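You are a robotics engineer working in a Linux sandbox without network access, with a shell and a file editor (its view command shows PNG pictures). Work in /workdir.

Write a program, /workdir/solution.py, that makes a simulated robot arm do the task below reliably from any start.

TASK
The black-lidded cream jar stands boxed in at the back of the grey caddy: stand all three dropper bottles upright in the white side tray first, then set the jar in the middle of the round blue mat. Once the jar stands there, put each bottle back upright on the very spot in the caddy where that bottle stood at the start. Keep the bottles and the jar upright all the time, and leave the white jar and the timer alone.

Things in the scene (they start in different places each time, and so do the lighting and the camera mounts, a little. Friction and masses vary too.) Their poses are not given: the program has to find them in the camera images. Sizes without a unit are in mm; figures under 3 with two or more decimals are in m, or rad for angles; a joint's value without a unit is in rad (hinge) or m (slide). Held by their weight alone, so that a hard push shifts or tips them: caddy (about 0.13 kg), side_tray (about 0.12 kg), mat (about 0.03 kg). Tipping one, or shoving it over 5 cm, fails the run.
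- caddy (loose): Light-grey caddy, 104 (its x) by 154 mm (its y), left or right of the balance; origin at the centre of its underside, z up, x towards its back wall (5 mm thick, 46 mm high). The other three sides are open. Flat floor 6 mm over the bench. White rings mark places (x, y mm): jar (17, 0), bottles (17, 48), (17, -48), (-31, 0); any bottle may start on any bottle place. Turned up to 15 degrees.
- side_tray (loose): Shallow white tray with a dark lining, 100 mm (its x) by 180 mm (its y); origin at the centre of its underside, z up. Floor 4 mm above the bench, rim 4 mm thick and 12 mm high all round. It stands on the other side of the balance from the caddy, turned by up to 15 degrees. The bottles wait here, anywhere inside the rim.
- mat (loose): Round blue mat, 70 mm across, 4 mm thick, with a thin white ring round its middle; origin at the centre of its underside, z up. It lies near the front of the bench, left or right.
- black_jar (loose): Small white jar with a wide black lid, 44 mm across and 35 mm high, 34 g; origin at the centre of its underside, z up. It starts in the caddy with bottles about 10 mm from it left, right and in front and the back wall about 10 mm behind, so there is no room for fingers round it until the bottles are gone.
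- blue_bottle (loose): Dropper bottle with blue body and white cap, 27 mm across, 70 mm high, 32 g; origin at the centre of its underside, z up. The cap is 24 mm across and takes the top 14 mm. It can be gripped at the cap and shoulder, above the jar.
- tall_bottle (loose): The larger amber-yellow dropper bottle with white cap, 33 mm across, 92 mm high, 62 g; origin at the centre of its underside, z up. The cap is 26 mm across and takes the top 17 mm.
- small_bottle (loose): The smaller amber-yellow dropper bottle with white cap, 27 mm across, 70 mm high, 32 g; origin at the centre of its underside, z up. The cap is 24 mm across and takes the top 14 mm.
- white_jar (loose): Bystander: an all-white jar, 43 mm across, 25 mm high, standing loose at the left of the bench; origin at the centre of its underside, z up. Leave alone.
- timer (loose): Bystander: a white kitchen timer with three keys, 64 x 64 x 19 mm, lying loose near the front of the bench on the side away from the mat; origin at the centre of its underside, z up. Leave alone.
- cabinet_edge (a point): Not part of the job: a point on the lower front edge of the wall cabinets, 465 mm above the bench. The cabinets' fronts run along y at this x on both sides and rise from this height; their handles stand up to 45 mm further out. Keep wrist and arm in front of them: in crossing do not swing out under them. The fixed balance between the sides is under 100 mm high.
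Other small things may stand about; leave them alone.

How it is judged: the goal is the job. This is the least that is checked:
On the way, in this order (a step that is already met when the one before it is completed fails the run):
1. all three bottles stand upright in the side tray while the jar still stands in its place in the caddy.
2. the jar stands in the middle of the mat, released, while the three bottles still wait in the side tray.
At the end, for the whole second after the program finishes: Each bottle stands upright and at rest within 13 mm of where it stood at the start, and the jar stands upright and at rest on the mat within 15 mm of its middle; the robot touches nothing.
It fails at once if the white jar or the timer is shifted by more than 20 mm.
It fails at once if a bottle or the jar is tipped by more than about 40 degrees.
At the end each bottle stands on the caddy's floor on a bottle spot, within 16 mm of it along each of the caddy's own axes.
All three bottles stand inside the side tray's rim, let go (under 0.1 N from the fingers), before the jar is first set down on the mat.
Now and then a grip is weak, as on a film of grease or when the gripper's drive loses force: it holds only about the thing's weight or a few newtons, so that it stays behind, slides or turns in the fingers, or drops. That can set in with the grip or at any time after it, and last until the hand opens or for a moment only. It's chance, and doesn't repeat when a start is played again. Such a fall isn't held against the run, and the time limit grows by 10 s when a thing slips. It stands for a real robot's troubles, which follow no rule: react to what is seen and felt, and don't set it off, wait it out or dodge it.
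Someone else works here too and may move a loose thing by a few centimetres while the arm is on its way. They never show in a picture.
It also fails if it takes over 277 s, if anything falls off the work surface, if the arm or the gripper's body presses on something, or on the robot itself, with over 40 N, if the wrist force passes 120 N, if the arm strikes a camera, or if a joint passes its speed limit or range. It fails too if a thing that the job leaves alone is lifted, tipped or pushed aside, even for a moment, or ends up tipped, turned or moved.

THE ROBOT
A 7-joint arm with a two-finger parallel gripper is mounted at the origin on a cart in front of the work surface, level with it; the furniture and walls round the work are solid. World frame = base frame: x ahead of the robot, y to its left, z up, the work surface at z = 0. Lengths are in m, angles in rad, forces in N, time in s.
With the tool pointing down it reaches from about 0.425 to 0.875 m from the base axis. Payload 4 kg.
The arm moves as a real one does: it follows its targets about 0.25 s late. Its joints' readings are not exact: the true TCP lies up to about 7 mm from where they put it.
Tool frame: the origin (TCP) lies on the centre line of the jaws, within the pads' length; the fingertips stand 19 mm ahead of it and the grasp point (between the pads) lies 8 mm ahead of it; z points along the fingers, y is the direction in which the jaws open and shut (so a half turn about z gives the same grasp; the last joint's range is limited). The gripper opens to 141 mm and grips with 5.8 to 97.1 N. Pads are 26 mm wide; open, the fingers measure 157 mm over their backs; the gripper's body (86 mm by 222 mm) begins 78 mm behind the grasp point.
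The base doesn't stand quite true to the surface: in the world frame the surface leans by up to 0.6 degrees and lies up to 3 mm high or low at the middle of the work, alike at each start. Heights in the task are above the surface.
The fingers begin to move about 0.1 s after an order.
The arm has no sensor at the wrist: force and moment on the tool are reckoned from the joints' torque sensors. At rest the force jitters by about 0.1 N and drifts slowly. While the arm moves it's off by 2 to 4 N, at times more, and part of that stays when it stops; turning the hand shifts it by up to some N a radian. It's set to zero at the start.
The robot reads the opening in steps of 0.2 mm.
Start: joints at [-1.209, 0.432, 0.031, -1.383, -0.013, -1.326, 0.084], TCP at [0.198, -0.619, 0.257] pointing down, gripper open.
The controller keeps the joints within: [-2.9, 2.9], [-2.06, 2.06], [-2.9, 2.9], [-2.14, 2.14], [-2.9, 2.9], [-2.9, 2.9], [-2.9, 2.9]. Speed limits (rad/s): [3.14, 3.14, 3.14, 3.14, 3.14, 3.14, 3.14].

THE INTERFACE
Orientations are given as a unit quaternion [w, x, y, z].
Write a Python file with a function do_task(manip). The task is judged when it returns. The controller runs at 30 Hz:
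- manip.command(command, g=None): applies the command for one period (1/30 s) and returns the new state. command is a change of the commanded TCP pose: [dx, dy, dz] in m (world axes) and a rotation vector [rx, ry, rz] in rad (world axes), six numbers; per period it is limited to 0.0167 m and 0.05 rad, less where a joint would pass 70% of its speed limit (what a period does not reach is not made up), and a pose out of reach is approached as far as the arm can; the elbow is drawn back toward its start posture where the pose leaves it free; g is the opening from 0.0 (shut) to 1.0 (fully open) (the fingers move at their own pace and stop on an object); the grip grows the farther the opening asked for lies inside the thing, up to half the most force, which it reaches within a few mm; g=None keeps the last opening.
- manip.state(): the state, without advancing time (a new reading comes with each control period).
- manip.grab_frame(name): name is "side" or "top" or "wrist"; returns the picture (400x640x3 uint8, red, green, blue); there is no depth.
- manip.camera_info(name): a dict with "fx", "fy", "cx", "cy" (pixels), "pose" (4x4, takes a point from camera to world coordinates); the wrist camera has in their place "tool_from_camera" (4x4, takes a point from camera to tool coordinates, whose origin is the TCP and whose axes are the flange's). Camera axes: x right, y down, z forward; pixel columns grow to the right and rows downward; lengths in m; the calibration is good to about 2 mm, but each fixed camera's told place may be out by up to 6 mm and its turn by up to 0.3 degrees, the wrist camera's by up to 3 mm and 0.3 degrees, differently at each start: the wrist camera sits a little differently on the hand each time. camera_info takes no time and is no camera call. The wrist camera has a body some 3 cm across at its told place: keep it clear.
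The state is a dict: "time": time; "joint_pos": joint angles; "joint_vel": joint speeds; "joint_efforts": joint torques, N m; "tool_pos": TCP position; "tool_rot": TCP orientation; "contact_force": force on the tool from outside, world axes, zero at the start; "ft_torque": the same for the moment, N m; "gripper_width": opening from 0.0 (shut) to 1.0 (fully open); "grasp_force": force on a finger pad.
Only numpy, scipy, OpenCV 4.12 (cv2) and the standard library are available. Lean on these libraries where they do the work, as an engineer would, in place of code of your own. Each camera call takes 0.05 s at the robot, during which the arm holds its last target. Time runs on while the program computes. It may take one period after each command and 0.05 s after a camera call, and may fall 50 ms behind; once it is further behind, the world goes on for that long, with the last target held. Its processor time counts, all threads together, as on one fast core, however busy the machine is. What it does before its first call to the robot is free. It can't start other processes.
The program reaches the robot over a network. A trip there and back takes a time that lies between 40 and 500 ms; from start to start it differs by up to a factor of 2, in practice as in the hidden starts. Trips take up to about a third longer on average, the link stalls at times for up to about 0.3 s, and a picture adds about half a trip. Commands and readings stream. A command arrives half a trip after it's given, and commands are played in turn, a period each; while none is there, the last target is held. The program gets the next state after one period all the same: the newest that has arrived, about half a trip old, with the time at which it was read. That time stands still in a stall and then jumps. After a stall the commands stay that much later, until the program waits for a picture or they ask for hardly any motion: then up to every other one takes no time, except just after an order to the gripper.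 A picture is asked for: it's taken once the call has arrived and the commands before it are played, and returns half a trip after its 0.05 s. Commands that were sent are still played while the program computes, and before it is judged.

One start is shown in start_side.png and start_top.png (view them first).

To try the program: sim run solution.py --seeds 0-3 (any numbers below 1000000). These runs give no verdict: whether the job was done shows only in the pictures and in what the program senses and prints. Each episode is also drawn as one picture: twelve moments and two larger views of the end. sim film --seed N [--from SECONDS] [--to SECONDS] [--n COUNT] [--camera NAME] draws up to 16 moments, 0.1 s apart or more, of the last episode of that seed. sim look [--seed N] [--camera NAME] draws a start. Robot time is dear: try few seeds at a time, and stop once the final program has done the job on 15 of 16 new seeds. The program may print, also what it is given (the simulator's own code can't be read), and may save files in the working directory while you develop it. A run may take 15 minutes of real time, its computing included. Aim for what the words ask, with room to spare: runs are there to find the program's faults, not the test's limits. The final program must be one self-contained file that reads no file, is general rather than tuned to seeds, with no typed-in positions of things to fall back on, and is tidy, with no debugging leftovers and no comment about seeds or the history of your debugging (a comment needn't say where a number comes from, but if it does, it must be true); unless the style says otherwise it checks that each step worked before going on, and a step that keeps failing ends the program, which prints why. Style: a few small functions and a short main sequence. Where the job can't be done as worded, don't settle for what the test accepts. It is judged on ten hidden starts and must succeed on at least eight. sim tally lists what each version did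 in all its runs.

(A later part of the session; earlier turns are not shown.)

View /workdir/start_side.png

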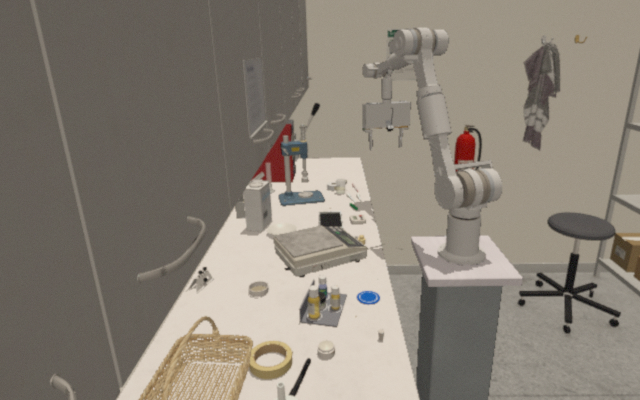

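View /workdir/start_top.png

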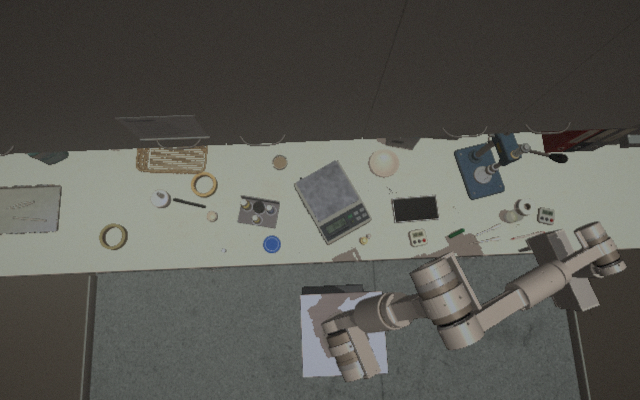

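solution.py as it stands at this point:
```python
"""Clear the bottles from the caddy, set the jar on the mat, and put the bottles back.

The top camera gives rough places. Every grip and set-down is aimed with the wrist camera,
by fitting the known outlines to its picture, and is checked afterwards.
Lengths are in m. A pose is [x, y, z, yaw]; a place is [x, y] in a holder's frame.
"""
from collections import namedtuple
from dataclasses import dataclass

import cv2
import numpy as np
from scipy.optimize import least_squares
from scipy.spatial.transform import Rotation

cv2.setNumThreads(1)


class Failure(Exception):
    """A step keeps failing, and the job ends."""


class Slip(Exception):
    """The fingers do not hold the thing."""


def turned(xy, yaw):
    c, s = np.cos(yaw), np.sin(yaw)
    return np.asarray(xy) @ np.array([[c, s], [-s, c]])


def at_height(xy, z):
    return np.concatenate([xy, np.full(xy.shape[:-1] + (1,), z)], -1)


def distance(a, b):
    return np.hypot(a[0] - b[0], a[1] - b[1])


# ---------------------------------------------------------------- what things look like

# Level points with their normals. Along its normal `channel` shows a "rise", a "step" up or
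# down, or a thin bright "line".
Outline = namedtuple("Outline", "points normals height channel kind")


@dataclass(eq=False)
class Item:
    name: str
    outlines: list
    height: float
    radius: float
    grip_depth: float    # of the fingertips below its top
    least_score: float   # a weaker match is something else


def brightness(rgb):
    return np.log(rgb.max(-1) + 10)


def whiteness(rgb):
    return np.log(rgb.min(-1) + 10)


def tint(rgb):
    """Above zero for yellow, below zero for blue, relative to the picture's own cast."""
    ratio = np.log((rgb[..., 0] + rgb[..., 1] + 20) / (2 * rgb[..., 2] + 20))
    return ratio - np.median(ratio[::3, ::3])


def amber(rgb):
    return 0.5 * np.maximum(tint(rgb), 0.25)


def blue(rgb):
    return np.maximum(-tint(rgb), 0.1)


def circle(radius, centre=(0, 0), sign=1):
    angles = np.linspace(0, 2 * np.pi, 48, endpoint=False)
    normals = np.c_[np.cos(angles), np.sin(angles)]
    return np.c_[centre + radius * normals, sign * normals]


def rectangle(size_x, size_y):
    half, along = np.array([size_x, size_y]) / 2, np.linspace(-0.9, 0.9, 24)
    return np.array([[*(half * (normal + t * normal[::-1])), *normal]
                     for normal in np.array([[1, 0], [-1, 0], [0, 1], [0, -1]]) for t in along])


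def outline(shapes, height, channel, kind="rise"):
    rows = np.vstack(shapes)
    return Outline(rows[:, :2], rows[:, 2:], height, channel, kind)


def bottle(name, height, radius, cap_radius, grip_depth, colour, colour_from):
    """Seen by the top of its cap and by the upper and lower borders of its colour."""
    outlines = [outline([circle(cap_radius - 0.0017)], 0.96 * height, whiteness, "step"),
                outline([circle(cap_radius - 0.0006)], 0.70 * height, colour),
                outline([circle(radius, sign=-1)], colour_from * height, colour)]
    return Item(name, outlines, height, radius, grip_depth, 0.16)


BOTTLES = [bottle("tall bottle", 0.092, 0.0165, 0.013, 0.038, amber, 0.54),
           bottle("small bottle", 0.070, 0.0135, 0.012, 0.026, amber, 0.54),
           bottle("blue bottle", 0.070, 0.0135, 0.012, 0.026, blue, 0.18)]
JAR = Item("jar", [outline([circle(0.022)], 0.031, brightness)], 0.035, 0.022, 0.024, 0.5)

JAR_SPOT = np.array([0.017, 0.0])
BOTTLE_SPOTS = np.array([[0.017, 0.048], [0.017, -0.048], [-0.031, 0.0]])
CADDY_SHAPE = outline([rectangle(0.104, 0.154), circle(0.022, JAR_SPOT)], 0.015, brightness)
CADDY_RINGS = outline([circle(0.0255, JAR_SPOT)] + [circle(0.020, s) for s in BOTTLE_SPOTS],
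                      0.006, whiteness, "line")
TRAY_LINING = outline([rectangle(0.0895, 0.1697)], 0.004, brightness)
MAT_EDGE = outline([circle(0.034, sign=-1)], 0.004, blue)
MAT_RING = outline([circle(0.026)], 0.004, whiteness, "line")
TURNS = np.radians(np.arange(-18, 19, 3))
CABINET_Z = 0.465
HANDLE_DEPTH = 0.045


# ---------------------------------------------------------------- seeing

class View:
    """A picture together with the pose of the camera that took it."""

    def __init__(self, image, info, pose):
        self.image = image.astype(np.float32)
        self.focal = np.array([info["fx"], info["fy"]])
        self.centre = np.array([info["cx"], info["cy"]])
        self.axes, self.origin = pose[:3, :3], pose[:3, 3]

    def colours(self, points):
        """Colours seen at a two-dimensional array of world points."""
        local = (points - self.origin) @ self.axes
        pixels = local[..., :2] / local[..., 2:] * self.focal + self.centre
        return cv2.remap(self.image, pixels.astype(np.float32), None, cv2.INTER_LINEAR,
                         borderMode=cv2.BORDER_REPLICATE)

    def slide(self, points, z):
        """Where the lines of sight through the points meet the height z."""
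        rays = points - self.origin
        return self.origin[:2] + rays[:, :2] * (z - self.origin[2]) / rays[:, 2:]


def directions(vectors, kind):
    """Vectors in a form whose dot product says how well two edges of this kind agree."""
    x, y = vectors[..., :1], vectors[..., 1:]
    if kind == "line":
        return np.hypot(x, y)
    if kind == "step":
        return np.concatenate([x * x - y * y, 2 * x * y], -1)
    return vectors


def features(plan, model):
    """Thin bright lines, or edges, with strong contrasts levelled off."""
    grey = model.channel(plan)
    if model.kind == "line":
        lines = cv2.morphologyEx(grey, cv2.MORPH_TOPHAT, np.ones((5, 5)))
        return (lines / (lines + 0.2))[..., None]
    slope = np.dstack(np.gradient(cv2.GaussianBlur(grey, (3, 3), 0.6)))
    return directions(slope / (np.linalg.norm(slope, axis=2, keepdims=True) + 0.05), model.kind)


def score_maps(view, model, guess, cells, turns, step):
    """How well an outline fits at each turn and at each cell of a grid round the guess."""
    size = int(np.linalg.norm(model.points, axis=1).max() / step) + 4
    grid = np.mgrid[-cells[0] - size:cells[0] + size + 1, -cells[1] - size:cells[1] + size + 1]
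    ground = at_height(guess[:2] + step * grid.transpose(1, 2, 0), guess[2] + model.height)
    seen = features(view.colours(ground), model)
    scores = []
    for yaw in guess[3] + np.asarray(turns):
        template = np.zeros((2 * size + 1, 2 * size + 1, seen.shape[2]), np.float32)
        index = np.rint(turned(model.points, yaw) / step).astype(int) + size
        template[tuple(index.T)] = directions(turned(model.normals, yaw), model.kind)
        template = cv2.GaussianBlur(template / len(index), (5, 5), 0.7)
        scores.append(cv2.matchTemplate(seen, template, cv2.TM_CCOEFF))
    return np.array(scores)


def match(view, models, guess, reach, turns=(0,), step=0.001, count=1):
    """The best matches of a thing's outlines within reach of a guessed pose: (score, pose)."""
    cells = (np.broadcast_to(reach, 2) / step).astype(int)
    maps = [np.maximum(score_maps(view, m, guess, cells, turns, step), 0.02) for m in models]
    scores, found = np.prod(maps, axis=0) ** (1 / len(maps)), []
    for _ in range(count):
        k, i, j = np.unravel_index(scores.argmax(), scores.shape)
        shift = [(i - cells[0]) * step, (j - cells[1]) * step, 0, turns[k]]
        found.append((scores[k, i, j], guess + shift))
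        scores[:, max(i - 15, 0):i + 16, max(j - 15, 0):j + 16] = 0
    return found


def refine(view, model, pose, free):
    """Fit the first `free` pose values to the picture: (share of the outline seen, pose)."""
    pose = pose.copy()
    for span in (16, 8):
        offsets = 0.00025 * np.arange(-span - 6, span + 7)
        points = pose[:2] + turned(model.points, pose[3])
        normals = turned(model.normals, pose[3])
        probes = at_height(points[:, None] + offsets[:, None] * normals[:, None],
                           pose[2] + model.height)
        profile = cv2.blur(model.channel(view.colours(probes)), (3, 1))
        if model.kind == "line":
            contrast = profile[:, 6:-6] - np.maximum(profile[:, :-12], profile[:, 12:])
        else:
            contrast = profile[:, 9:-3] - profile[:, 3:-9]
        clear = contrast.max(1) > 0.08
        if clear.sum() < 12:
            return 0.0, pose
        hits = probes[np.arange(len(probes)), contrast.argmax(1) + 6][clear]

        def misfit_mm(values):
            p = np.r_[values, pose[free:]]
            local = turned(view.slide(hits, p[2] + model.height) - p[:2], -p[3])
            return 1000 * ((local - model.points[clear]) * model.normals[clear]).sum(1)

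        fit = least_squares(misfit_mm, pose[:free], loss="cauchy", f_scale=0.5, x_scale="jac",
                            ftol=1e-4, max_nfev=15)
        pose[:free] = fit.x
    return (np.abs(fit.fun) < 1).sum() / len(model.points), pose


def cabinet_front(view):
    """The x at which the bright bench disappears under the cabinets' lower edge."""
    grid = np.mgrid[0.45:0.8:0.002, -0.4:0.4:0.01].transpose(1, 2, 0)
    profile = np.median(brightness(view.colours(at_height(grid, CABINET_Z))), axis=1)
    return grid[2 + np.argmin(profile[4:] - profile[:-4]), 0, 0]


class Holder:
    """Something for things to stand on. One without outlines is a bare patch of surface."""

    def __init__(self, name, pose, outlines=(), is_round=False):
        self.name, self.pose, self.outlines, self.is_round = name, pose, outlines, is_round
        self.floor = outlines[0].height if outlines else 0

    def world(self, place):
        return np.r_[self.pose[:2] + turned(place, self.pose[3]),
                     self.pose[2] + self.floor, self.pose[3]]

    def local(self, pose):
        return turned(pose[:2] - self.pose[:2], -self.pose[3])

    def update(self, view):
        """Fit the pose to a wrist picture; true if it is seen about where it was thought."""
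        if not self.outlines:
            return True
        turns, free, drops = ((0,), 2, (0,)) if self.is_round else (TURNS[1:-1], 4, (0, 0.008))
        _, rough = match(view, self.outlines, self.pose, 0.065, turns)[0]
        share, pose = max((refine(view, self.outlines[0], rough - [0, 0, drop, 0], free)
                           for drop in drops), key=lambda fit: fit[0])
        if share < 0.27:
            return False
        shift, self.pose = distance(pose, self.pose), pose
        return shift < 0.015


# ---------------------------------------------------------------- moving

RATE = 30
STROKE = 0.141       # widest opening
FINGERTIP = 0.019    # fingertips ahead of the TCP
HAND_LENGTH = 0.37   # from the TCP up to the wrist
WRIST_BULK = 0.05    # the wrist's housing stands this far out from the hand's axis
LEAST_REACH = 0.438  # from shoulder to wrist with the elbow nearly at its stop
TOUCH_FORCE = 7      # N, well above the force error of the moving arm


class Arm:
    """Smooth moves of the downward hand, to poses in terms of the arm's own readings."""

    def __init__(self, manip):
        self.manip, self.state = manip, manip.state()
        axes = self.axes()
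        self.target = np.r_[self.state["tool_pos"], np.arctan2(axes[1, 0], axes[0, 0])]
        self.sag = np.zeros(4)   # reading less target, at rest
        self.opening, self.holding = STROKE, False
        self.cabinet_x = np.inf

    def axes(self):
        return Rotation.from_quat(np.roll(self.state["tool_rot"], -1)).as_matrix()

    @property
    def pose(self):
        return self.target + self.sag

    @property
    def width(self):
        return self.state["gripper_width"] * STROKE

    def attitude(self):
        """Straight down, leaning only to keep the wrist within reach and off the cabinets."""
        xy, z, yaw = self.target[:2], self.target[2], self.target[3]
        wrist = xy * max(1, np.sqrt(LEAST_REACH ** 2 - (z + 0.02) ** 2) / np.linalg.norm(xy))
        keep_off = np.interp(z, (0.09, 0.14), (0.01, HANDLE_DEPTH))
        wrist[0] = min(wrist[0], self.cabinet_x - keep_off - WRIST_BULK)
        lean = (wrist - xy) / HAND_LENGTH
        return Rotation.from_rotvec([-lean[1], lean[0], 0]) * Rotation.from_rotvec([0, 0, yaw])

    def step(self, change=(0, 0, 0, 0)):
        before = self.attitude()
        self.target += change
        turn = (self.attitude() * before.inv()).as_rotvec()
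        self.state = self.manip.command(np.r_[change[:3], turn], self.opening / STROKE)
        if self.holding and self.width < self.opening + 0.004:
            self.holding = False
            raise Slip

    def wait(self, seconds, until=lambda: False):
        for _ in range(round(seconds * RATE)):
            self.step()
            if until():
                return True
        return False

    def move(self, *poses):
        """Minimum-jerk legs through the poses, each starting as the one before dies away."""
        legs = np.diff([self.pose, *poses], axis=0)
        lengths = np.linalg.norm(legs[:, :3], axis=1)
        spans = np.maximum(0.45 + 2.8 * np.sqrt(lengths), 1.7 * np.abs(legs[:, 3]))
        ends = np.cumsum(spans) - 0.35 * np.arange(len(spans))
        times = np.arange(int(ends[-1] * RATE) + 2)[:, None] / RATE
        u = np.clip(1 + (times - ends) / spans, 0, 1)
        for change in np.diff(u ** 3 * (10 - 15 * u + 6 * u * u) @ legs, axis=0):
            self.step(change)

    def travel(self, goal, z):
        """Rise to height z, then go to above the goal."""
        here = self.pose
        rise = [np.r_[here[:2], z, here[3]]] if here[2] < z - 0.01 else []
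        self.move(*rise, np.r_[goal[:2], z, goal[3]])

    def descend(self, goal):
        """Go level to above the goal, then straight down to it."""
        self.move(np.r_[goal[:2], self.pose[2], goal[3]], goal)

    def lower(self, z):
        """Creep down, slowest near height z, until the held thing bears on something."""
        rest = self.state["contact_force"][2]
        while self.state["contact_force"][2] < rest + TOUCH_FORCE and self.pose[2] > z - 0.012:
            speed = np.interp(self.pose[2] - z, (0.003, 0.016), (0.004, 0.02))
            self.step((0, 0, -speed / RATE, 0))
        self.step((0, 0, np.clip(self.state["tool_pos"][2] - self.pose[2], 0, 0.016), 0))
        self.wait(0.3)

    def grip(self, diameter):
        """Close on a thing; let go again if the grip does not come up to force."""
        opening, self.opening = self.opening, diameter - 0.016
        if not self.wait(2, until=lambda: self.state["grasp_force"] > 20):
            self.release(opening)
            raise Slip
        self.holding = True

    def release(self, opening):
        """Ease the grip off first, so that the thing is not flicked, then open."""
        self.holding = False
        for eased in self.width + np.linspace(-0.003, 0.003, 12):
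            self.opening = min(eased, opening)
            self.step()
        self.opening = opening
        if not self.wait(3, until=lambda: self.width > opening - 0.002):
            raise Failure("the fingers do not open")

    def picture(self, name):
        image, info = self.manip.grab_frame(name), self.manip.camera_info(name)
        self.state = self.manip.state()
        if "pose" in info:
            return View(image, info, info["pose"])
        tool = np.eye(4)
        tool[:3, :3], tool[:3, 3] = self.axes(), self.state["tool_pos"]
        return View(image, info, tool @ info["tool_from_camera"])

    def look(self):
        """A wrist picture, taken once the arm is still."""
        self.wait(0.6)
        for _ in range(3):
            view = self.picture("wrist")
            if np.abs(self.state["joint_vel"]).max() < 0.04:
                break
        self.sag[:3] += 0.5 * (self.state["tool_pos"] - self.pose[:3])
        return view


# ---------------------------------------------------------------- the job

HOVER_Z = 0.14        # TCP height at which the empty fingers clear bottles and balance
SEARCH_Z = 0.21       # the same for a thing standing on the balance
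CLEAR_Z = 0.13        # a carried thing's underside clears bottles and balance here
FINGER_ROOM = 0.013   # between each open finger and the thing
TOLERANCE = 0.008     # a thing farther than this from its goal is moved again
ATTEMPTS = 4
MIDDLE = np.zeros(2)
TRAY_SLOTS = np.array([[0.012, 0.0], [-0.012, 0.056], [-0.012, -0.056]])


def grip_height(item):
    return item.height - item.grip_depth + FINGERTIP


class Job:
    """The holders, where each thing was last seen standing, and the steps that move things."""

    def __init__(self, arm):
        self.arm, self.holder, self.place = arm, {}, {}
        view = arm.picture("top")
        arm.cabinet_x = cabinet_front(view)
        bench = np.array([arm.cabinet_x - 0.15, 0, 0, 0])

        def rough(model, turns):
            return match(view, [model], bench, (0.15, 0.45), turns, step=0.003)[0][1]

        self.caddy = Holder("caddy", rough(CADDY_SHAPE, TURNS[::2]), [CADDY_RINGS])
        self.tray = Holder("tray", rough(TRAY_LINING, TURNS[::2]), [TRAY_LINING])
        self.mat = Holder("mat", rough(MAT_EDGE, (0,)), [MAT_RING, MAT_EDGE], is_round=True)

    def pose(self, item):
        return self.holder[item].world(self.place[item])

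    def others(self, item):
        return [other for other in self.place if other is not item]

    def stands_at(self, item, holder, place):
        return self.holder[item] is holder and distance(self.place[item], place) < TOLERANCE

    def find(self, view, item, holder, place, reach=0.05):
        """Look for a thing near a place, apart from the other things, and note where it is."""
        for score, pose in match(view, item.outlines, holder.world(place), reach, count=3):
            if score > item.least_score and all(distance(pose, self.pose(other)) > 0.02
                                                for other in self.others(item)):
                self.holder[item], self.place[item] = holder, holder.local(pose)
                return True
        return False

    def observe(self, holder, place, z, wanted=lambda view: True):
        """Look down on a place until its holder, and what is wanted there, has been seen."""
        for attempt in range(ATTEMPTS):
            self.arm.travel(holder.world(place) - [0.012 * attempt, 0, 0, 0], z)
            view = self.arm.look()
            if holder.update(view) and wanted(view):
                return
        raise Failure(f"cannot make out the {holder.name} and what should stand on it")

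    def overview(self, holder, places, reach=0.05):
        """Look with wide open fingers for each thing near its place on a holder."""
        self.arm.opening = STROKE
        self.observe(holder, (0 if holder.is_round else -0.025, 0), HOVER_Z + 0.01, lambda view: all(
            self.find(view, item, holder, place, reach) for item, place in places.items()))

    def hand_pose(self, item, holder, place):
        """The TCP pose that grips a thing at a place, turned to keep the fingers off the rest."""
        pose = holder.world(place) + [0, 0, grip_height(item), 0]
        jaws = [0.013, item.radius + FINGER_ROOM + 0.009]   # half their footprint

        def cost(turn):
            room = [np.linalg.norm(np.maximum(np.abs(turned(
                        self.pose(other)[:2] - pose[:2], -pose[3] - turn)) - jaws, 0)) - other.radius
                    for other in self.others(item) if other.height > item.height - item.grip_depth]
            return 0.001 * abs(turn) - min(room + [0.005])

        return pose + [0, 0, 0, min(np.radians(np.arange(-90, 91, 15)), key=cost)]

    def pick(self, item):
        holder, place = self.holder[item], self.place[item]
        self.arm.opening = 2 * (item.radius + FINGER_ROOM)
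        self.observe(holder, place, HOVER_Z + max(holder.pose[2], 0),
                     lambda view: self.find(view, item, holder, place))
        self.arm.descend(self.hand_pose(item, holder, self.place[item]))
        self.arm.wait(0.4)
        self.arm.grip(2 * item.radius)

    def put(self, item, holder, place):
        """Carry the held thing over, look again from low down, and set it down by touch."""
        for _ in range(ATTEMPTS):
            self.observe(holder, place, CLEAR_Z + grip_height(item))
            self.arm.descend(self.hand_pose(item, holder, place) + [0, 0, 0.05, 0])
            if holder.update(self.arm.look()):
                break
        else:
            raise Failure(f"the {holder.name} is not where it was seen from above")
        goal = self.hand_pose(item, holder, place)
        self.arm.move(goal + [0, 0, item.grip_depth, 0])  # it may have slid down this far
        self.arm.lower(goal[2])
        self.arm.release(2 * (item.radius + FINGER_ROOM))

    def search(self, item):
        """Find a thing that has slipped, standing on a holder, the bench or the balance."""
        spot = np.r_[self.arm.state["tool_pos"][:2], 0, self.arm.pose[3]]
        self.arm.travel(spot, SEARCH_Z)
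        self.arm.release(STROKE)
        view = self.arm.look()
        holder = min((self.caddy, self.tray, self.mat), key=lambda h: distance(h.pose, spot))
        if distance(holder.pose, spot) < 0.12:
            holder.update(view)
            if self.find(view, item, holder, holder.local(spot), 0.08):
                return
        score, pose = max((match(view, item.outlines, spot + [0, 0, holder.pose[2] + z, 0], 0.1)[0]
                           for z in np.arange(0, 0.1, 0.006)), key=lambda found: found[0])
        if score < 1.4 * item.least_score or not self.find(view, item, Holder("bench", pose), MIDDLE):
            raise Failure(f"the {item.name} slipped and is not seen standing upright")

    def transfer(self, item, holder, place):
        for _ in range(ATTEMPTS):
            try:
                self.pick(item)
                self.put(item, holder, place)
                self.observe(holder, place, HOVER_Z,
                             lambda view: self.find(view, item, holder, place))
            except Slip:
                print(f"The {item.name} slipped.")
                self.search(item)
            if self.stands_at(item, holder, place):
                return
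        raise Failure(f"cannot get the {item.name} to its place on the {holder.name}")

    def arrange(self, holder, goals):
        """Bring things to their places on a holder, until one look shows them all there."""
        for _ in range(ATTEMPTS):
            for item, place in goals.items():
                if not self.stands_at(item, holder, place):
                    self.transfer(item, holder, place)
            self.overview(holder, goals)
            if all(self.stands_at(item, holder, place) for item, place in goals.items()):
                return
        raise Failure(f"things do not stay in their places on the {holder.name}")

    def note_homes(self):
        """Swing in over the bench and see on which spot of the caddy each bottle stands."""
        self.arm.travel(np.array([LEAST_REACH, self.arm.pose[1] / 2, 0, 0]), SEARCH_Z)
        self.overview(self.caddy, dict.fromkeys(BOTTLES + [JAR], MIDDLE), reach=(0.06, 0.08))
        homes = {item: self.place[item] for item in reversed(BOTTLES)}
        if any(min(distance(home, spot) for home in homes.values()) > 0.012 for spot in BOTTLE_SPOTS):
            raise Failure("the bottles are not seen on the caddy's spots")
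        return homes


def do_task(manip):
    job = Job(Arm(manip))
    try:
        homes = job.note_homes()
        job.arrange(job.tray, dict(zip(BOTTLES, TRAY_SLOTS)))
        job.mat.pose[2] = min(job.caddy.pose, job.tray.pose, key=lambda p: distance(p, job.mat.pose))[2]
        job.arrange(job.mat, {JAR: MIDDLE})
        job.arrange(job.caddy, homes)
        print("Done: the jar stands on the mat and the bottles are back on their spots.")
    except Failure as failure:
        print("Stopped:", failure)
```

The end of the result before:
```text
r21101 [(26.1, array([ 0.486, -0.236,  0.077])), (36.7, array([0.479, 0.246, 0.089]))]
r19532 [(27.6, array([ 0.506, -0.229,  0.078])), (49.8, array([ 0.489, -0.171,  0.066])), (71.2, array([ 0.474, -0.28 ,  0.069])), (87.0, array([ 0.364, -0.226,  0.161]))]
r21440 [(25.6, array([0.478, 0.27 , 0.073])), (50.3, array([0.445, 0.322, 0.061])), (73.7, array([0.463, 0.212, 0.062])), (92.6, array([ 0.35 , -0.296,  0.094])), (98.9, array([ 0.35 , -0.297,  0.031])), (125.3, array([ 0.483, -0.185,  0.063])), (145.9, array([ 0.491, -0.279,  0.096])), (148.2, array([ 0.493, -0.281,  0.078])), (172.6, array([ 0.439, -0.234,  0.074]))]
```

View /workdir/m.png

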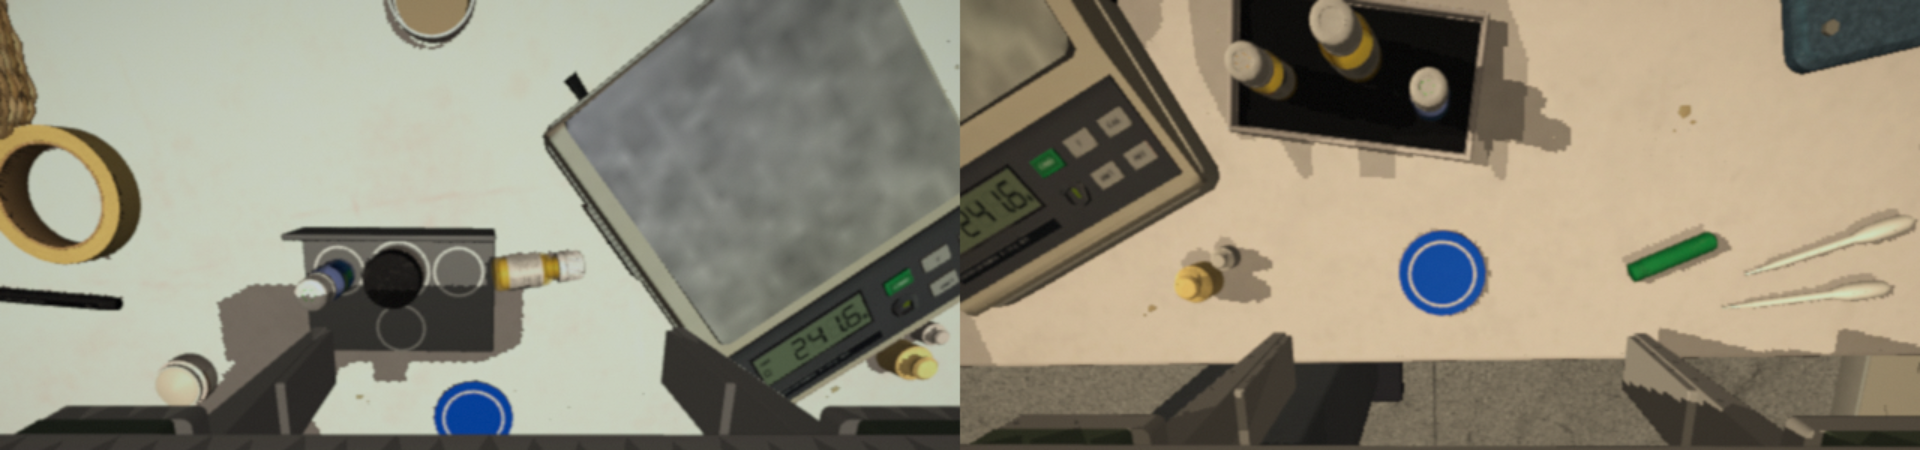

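```bash
cd /workdir; python3 - <<'E'
s=open('solution.py').read()
def rep(a,b):
    global s
    assert a in s,a
    s=s.replace(a,b)
rep('''        self.observe(holder, (0 if holder.is_round else -0.025, 0), HOVER_Z + 0.01, lambda view: all(
            self.find(view, item, holder, place, reach) for item, place in places.items()))
''','''        self.observe(holder, MIDDLE if holder.is_round else (-0.025, 0), HOVER_Z + 0.01,
                     lambda view: all(self.find(view, item, holder, place, reach)
                                      for item, place in places.items()))
''')
rep('''        def cost(turn):
            room = [np.linalg.norm(np.maximum(np.abs(turned(
                        self.pose(other)[:2] - pose[:2], -pose[3] - turn)) - jaws, 0)) - other.radius
                    for other in self.others(item) if other.height > item.height - item.grip_depth]
            return 0.001 * abs(turn) - min(room + [0.005])
''','''        tall = [o for o in self.others(item) if o.height > item.height - item.grip_depth]

        def room(other, turn):
            offset = turned(self.pose(other)[:2] - pose[:2], -pose[3] - turn)
            return np.linalg.norm(np.maximum(np.abs(offset) - jaws, 0)) - other.radius

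        def cost(turn):
            return 0.001 * abs(turn) - min([0.005] + [room(other, turn) for other in tall])
''')
rep("footprint\n\n","footprint\n")
rep('''        score, pose = max((match(view, item.outlines, spot + [0, 0, holder.pose[2] + z, 0], 0.1)[0]
                           for z in np.arange(0, 0.1, 0.006)), key=lambda found: found[0])
        if score < 1.4 * item.least_score or not self.find(view, item, Holder("bench", pose), MIDDLE):
''','''        score, pose = max((match(view, item.outlines, spot + [0, 0, holder.pose[2] + z, 0], 0.1)[0]
                           for z in np.arange(0, 0.1, 0.006)), key=lambda found: found[0])
        sure = score > 1.4 * item.least_score
        if not (sure and self.find(view, item, Holder("bench", pose), MIDDLE)):
''')
rep('''    def transfer(self, item, holder, place):
''','''    def transfer(self, item, holder, place):
        """Pick a thing up and put it down, until it is seen standing at its place."""
''')
rep('''            if self.stands_at(item, holder, place):
                return
''','''            if self.stands_at(item, holder, place):
                error = 1000 * distance(self.place[item], place)
                print(f"The {item.name} stands on the {holder.name}, {error:.0f} mm off its place.")
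                return
''')
rep('''        if any(min(distance(home, spot) for home in homes.values()) > 0.012 for spot in BOTTLE_SPOTS):
            raise Failure("the bottles are not seen on the caddy's spots")
        return homes
''','''        for spot in BOTTLE_SPOTS:
            if min(distance(home, spot) for home in homes.values()) > 0.012:
                raise Failure("the bottles are not seen on the caddy's spots")
        return homes

    def level_mat(self):
        """The mat is too small to show its height well: take that of its neighbour."""
        self.mat.pose[2] = min(self.caddy.pose, self.tray.pose,
                               key=lambda pose: distance(pose, self.mat.pose))[2]
''')
rep('''        job.mat.pose[2] = min(job.caddy.pose, job.tray.pose, key=lambda p: distance(p, job.mat.pose))[2]
''','''        job.level_mat()
''')
rep('''        job.arrange(job.caddy, homes)
''','''        job.arrange(job.caddy, homes)
        job.arrange(job.mat, {JAR: MIDDLE})   # only a look, unless the jar has been moved since
''')
open('solution.py','w').write(s)
E
awk 'length>100' solution.py; wc -l solution.py; time sim run solution.py --seeds 100-107
```

```text
561 solution.py
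seed 100: ran (189.5 s, 5.86 s of it while the program computed)
  peaks (forces smoothed over 0.04 s; joint_speed as a share of its limit): {'wrist_N': 27.12, 'joint_speed': 0.43}
  printed:
    The tall bottle stands on the tray, 1 mm off its place.
    The small bottle stands on the tray, 3 mm off its place.
    The blue bottle stands on the tray, 3 mm off its place.
    The jar stands on the mat, 3 mm off its place.
    The blue bottle stands on the caddy, 1 mm off its place.
    The small bottle stands on the caddy, 0 mm off its place.
    The tall bottle stands on the caddy, 1 mm off its place.
    Done: the jar stands on the mat and the bottles are back on their spots.
seed 101: ran (179.48 s, 5.42 s of it while the program computed)
  peaks (forces smoothed over 0.04 s; joint_speed as a share of its limit): {'wrist_N': 25.51, 'joint_speed': 0.33}
  printed:
    The tall bottle stands on the tray, 0 mm off its place.
    The small bottle stands on the tray, 1 mm off its place.
    The blue bottle stands on the tray, 0 mm off its place.
    The jar stands on the mat, 1 mm off its place.
    The blue bottle stands on the caddy, 3 mm off its place.
    The small bottle stands on the caddy, 1 mm off its place.
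    The tall bottle stands on the caddy, 3 mm off its place.
    Done: the jar stands on the mat and the bottles are back on their spots.
seed 102: ran (183.93 s, 5.87 s of it while the program computed)
  peaks (forces smoothed over 0.04 s; joint_speed as a share of its limit): {'wrist_N': 33.24, 'joint_speed': 0.36}; upsets: ['side_tray was moved 26 mm at 2.9 s']
  printed:
    The tall bottle stands on the tray, 1 mm off its place.
    The small bottle stands on the tray, 2 mm off its place.
    The blue bottle stands on the tray, 2 mm off its place.
    The jar stands on the mat, 0 mm off its place.
    The blue bottle stands on the caddy, 1 mm off its place.
    The small bottle stands on the caddy, 0 mm off its place.
    The tall bottle stands on the caddy, 1 mm off its place.
    Done: the jar stands on the mat and the bottles are back on their spots.
seed 103: ran (192.0 s, 5.62 s of it while the program computed)
  peaks (forces smoothed over 0.04 s; joint_speed as a share of its limit): {'wrist_N': 27.63, 'joint_speed': 0.38}; upsets: ['side_tray was moved 18 mm at 13.8 s']
  printed:
    The tall bottle stands on the tray, 2 mm off its place.
    The small bottle stands on the tray, 2 mm off its place.
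    The blue bottle stands on the tray, 1 mm off its place.
    The jar slipped.
    The jar stands on the mat, 1 mm off its place.
    The blue bottle stands on the caddy, 1 mm off its place.
    The small bottle stands on the caddy, 1 mm off its place.
    The tall bottle stands on the caddy, 2 mm off its place.
    Done: the jar stands on the mat and the bottles are back on their spots.
seed 104: ran (174.33 s, 5.62 s of it while the program computed)
  peaks (forces smoothed over 0.04 s; joint_speed as a share of its limit): {'wrist_N': 23.44, 'joint_speed': 0.38}
  printed:
    The tall bottle stands on the tray, 1 mm off its place.
    The small bottle stands on the tray, 3 mm off its place.
    The blue bottle stands on the tray, 1 mm off its place.
    The jar stands on the mat, 1 mm off its place.
    The blue bottle stands on the caddy, 1 mm off its place.
    The small bottle stands on the caddy, 1 mm off its place.
    The tall bottle stands on the caddy, 1 mm off its place.
    Done: the jar stands on the mat and the bottles are back on their spots.
seed 105: ran (192.97 s, 5.8 s of it while the program computed)
  peaks (forces smoothed over 0.04 s; joint_speed as a share of its limit): {'wrist_N': 32.91, 'joint_speed': 0.35}; upsets: ['side_tray was moved 29 mm at 3.1 s']
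  printed:
    The tall bottle stands on the tray, 3 mm off its place.
    The small bottle stands on the tray, 2 mm off its place.
    The blue bottle stands on the tray, 2 mm off its place.
    The jar stands on the mat, 3 mm off its place.
    The blue bottle stands on the caddy, 2 mm off its place.
    The small bottle stands on the caddy, 1 mm off its place.
    The tall bottle stands on the caddy, 2 mm off its place.
    Done: the jar stands on the mat and the bottles are back on their spots.
seed 106: ran (188.04 s, 5.53 s of it while the program computed)
  peaks (forces smoothed over 0.04 s; joint_speed as a share of its limit): {'wrist_N': 29.26, 'joint_speed': 0.34}
  printed:
    The tall bottle stands on the tray, 1 mm off its place.
    The small bottle stands on the tray, 1 mm off its place.
    The blue bottle stands on the tray, 1 mm off its place.
    The jar stands on the mat, 1 mm off its place.
    The blue bottle stands on the caddy, 1 mm off its place.
    The small bottle stands on the caddy, 1 mm off its place.
    The tall bottle stands on the caddy, 2 mm off its place.
    Done: the jar stands on the mat and the bottles are back on their spots.
seed 107: ran (181.81 s, 5.62 s of it while the program computed)
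  peaks (forces smoothed over 0.04 s; joint_speed as a share of its limit): {'wrist_N': 32.91, 'joint_speed': 0.44}
  printed:
    The tall bottle stands on the tray, 0 mm off its place.
    The small bottle stands on the tray, 2 mm off its place.
    The blue bottle stands on the tray, 1 mm off its place.
    The jar stands on the mat, 1 mm off its place.
    The blue bottle stands on the caddy, 1 mm off its place.
    The small bottle stands on the caddy, 1 mm off its place.
    The tall bottle stands on the caddy, 1 mm off its place.
    Done: the jar stands on the mat and the bottles are back on their spots.
seed 100 drawn, picture: /workdir/pics/film_33_100.png
seed 101 drawn, picture: /workdir/pics/film_33_101.png
seed 102 drawn, picture: /workdir/pics/film_33_102.png
seed 103 drawn, picture: /workdir/pics/film_33_103.png
seed 104 drawn, picture: /workdir/pics/film_33_104.png
seed 105 drawn, picture: /workdir/pics/film_33_105.png
seed 106 drawn, picture: /workdir/pics/film_33_106.png
seed 107 drawn, picture: /workdir/pics/film_33_107.png
8 run

real	9m43.933s
user	0m0.057s
sys	0m0.008s
```

View /workdir/pics/film_33_103.png

```bash
cd /workdir; sim film --seed 103 --from 84 --to 99 --n 16 --camera wrist
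```

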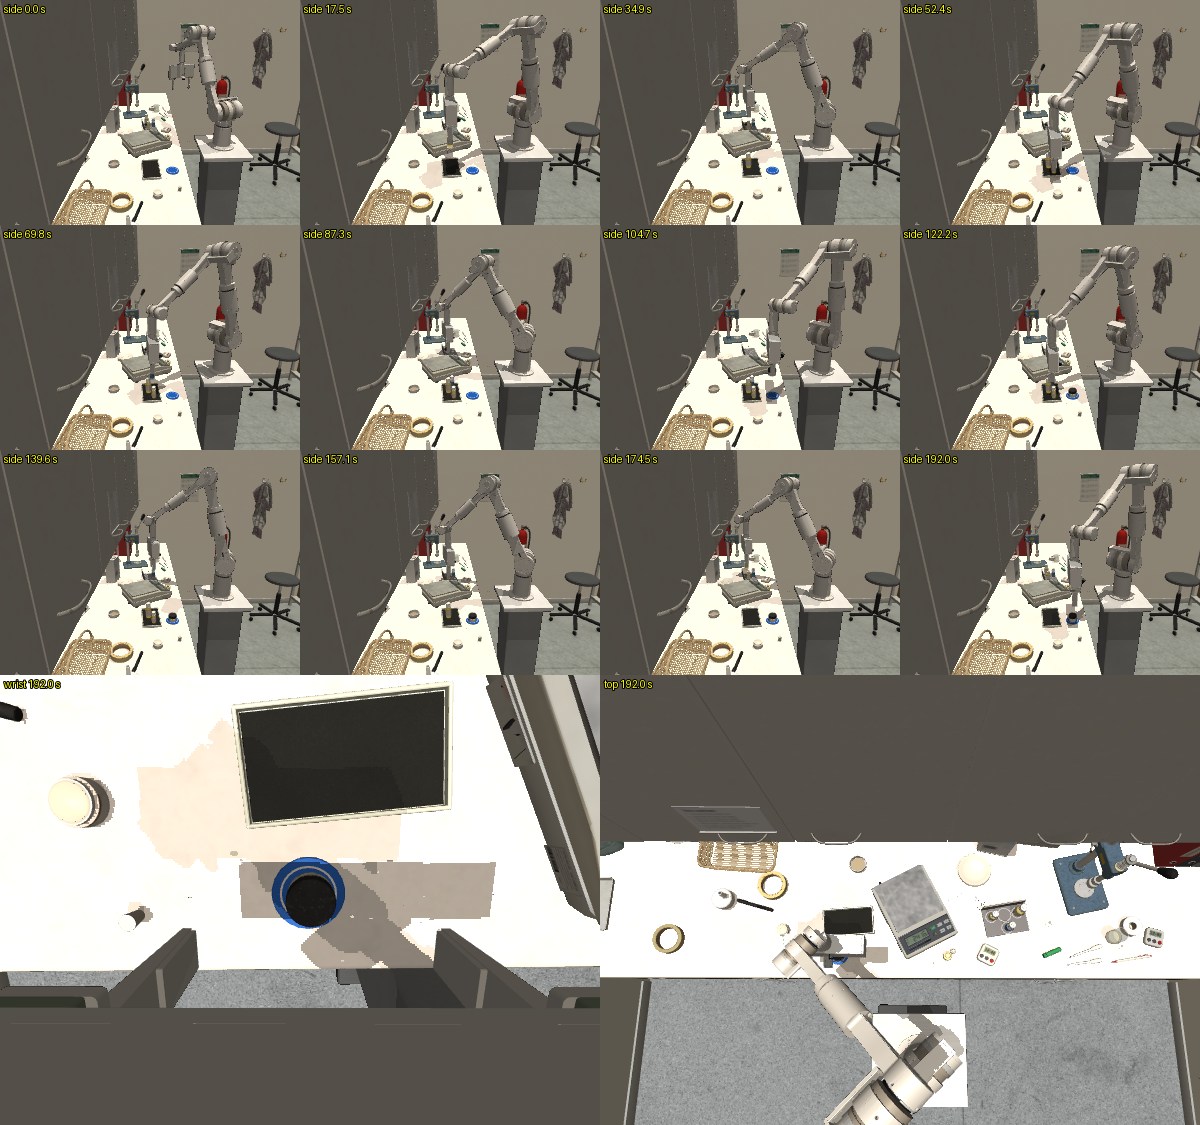

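```text
picture: /workdir/pics/part_1_103.png
```

View /workdir/pics/part_1_103.png

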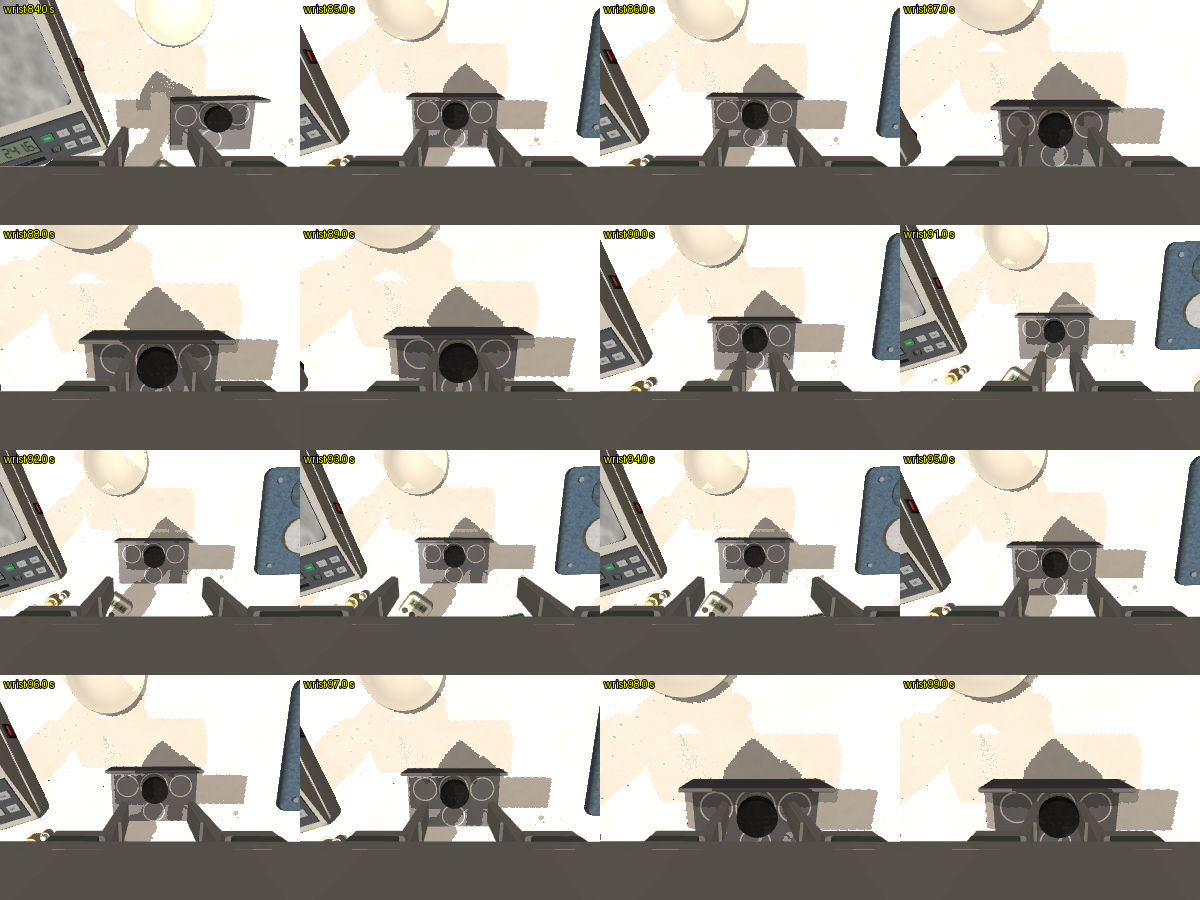

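```bash
cd /workdir; sim run solution.py --seeds 108-115 | grep -v "stands on the tray"; sim tally
```

```text
seed 108: ran (183.72 s, 5.38 s of it while the program computed)
  peaks (forces smoothed over 0.04 s; joint_speed as a share of its limit): {'wrist_N': 26.99, 'joint_speed': 0.44}; upsets: ['side_tray was moved 27 mm at 2.7 s']
  printed:
    The jar stands on the mat, 3 mm off its place.
    The blue bottle stands on the caddy, 2 mm off its place.
    The small bottle stands on the caddy, 1 mm off its place.
    The tall bottle stands on the caddy, 1 mm off its place.
    Done: the jar stands on the mat and the bottles are back on their spots.
seed 109: ran (197.04 s, 5.74 s of it while the program computed)
  peaks (forces smoothed over 0.04 s; joint_speed as a share of its limit): {'wrist_N': 25.92, 'joint_speed': 0.33}
  printed:
    The jar slipped.
    The jar stands on the mat, 2 mm off its place.
    The blue bottle stands on the caddy, 3 mm off its place.
    The small bottle stands on the caddy, 3 mm off its place.
    The tall bottle stands on the caddy, 2 mm off its place.
    Done: the jar stands on the mat and the bottles are back on their spots.
seed 110: ran (185.47 s, 5.38 s of it while the program computed)
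  peaks (forces smoothed over 0.04 s; joint_speed as a share of its limit): {'wrist_N': 31.94, 'joint_speed': 0.32}
  printed:
    The jar stands on the mat, 0 mm off its place.
    The blue bottle stands on the caddy, 0 mm off its place.
    The small bottle stands on the caddy, 1 mm off its place.
    The tall bottle stands on the caddy, 2 mm off its place.
    Done: the jar stands on the mat and the bottles are back on their spots.
seed 111: ran (182.74 s, 5.56 s of it while the program computed)
  peaks (forces smoothed over 0.04 s; joint_speed as a share of its limit): {'wrist_N': 26.55, 'joint_speed': 0.35}
  printed:
    The jar stands on the mat, 2 mm off its place.
    The blue bottle stands on the caddy, 1 mm off its place.
    The small bottle stands on the caddy, 1 mm off its place.
    The tall bottle stands on the caddy, 0 mm off its place.
    Done: the jar stands on the mat and the bottles are back on their spots.
seed 112: ran (188.54 s, 5.55 s of it while the program computed)
  peaks (forces smoothed over 0.04 s; joint_speed as a share of its limit): {'wrist_N': 33.14, 'joint_speed': 0.38}
  printed:
    The jar stands on the mat, 2 mm off its place.
    The blue bottle stands on the caddy, 2 mm off its place.
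    The small bottle stands on the caddy, 1 mm off its place.
    The tall bottle stands on the caddy, 1 mm off its place.
    Done: the jar stands on the mat and the bottles are back on their spots.
seed 113: ran (179.56 s, 5.36 s of it while the program computed)
  peaks (forces smoothed over 0.04 s; joint_speed as a share of its limit): {'wrist_N': 24.94, 'joint_speed': 0.33}
  printed:
    The jar stands on the mat, 1 mm off its place.
    The blue bottle stands on the caddy, 0 mm off its place.
    The small bottle stands on the caddy, 0 mm off its place.
    The tall bottle stands on the caddy, 1 mm off its place.
    Done: the jar stands on the mat and the bottles are back on their spots.
seed 114: ran (171.11 s, 5.27 s of it while the program computed)
  peaks (forces smoothed over 0.04 s; joint_speed as a share of its limit): {'wrist_N': 25.79, 'joint_speed': 0.33}
  printed:
    The jar stands on the mat, 1 mm off its place.
    The blue bottle stands on the caddy, 1 mm off its place.
    The small bottle stands on the caddy, 0 mm off its place.
    The tall bottle stands on the caddy, 2 mm off its place.
    Done: the jar stands on the mat and the bottles are back on their spots.
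seed 115: ran (172.98 s, 5.43 s of it while the program computed)
  peaks (forces smoothed over 0.04 s; joint_speed as a share of its limit): {'wrist_N': 29.12, 'joint_speed': 0.37}
  printed:
    The jar stands on the mat, 1 mm off its place.
    The blue bottle stands on the caddy, 1 mm off its place.
    The small bottle stands on the caddy, 1 mm off its place.
    The tall bottle stands on the caddy, 1 mm off its place.
    Done: the jar stands on the mat and the bottles are back on their spots.
seed 108 drawn, picture: /workdir/pics/film_41_108.png
seed 109 drawn, picture: /workdir/pics/film_41_109.png
seed 110 drawn, picture: /workdir/pics/film_41_110.png
seed 111 drawn, picture: /workdir/pics/film_41_111.png
seed 112 drawn, picture: /workdir/pics/film_41_112.png
seed 113 drawn, picture: /workdir/pics/film_41_113.png
seed 114 drawn, picture: /workdir/pics/film_41_114.png
seed 115 drawn, picture: /workdir/pics/film_41_115.png
8 run
version 1, probe.py: 1 runs, on seeds 0; peak wrist force 0 N, highest fall 0 mm, largest shift of a thing to be left alone 0 mm
version 2, probe.py: 3 runs, on seeds 0-1,4; peak wrist force 3 N, highest fall 0 mm, largest shift of a thing to be left alone 0 mm
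version 3, probe.py: 4 runs, on seeds 11,14-15,17; peak wrist force 4 N, highest fall 0 mm, largest shift of a thing to be left alone 0 mm
version 4, dev.py: 1 runs, on seeds 4; peak wrist force 60 N, highest fall 4 mm, largest shift of a thing to be left alone 3 mm
version 5, dev.py: 4 runs, on seeds 20-23; peak wrist force 44 N, highest fall 0 mm, largest shift of a thing to be left alone 5 mm
version 6, dev.py: 4 runs, on seeds 30-33; peak wrist force 34 N, highest fall 0 mm, largest shift of a thing to be left alone 4 mm
version 7, dev.py: 4 runs, on seeds 20-23; peak wrist force 44 N, highest fall 731 mm, largest shift of a thing to be left alone 645 mm
version 8, dev.py: 4 runs, on seeds 20-23; peak wrist force 36 N, highest fall 91 mm, largest shift of a thing to be left alone 626 mm
version 9, solution.py as it stands: 16 runs, on seeds 100-115; peak wrist force 33 N, highest fall 0 mm, largest shift of a thing to be left alone 4 mm
```

```bash
cd /workdir; for s in $(seq 100 115); do sim film --seed $s --from 0 --to 0.1 --n 1 --camera top; done | tail -2; ls pics | grep part | head -30; python3 -c "
import cv2,glob
for f in glob.glob('pics/part_*_115.png')+glob.glob('pics/film_*_115.png'): print(f,cv2.imread(f).shape)"
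```

```text
picture: /workdir/pics/part_16_114.png
picture: /workdir/pics/part_17_115.png
part_0_21.png
part_10_108.png
part_11_109.png
part_12_110.png
part_13_111.png
part_14_112.png
part_15_113.png
part_16_114.png
part_17_115.png
part_1_103.png
part_2_100.png
part_3_101.png
part_4_102.png
part_5_103.png
part_6_104.png
part_7_105.png
part_8_106.png
part_9_107.png
pics/part_17_115.png (450, 1200, 3)
pics/film_41_115.png (1125, 1200, 3)
```

```bash
cd /workdir; python3 -c "
import cv2,glob,numpy as np
T=[]
for k,s in enumerate(range(100,116)):
    a=cv2.imread(f'pics/part_{k+2}_{s}.png'); e=cv2.imread(glob.glob(f'pics/film_*_{s}.png')[0])[675:,600:]
    a=a[:,:600]
    T.append(np.vstack([cv2.resize(x[185:305,160:480],None,fx=1.5,fy=1.5,interpolation=cv2.INTER_CUBIC) for x in (a,e)]+[np.zeros((8,480,3),np.uint8)]))
cv2.imwrite('m.png',np.vstack([np.hstack(T[i:i+4]) for i in range(0,16,4)]))"
```

View /workdir/m.png

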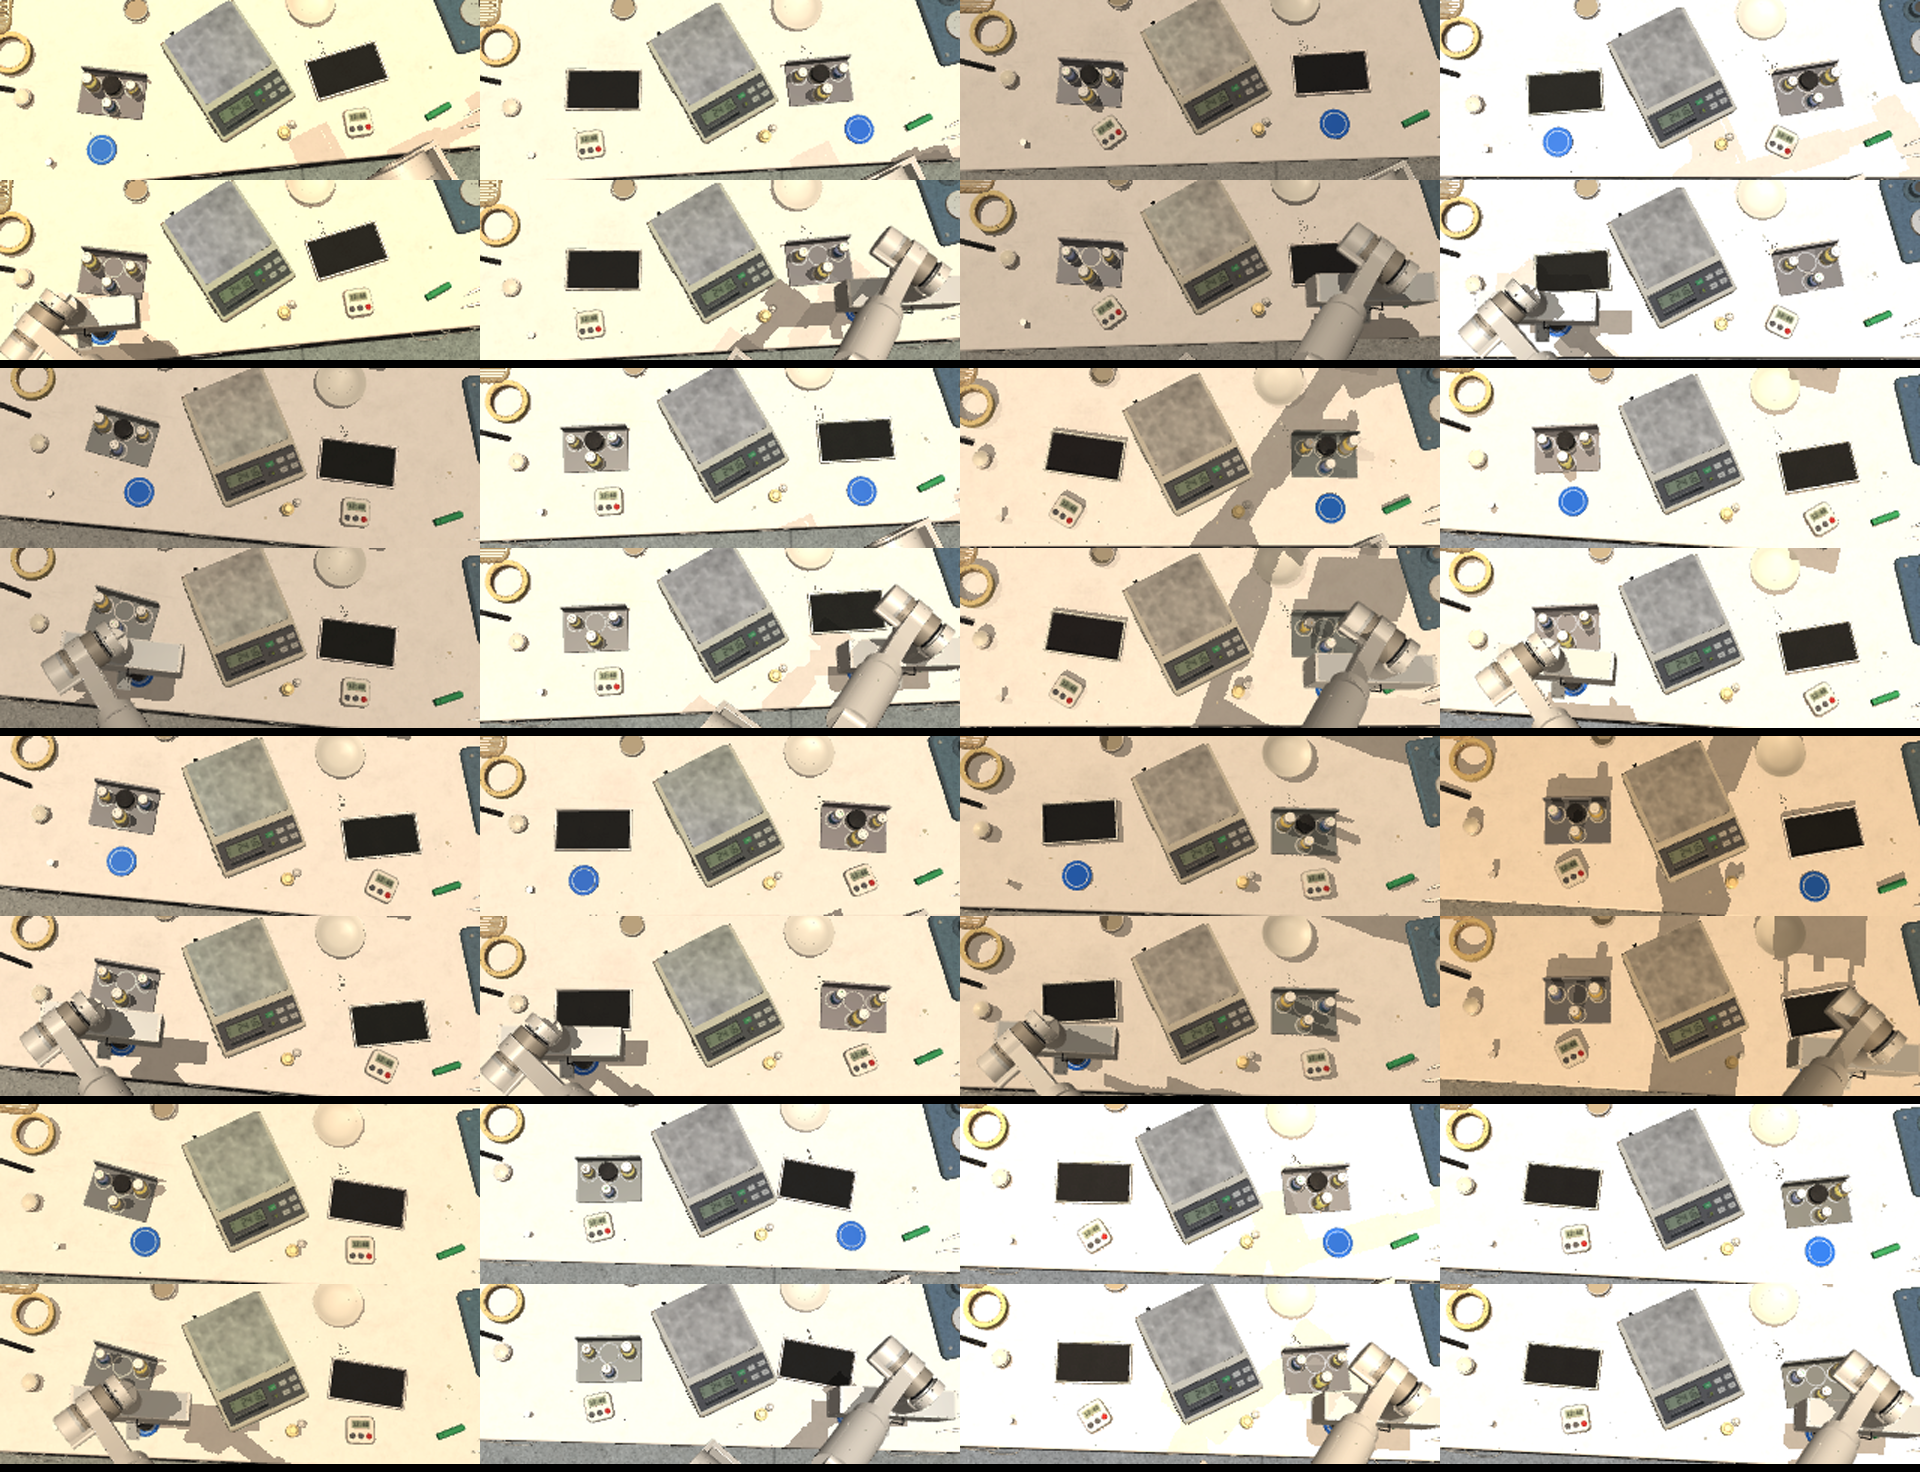

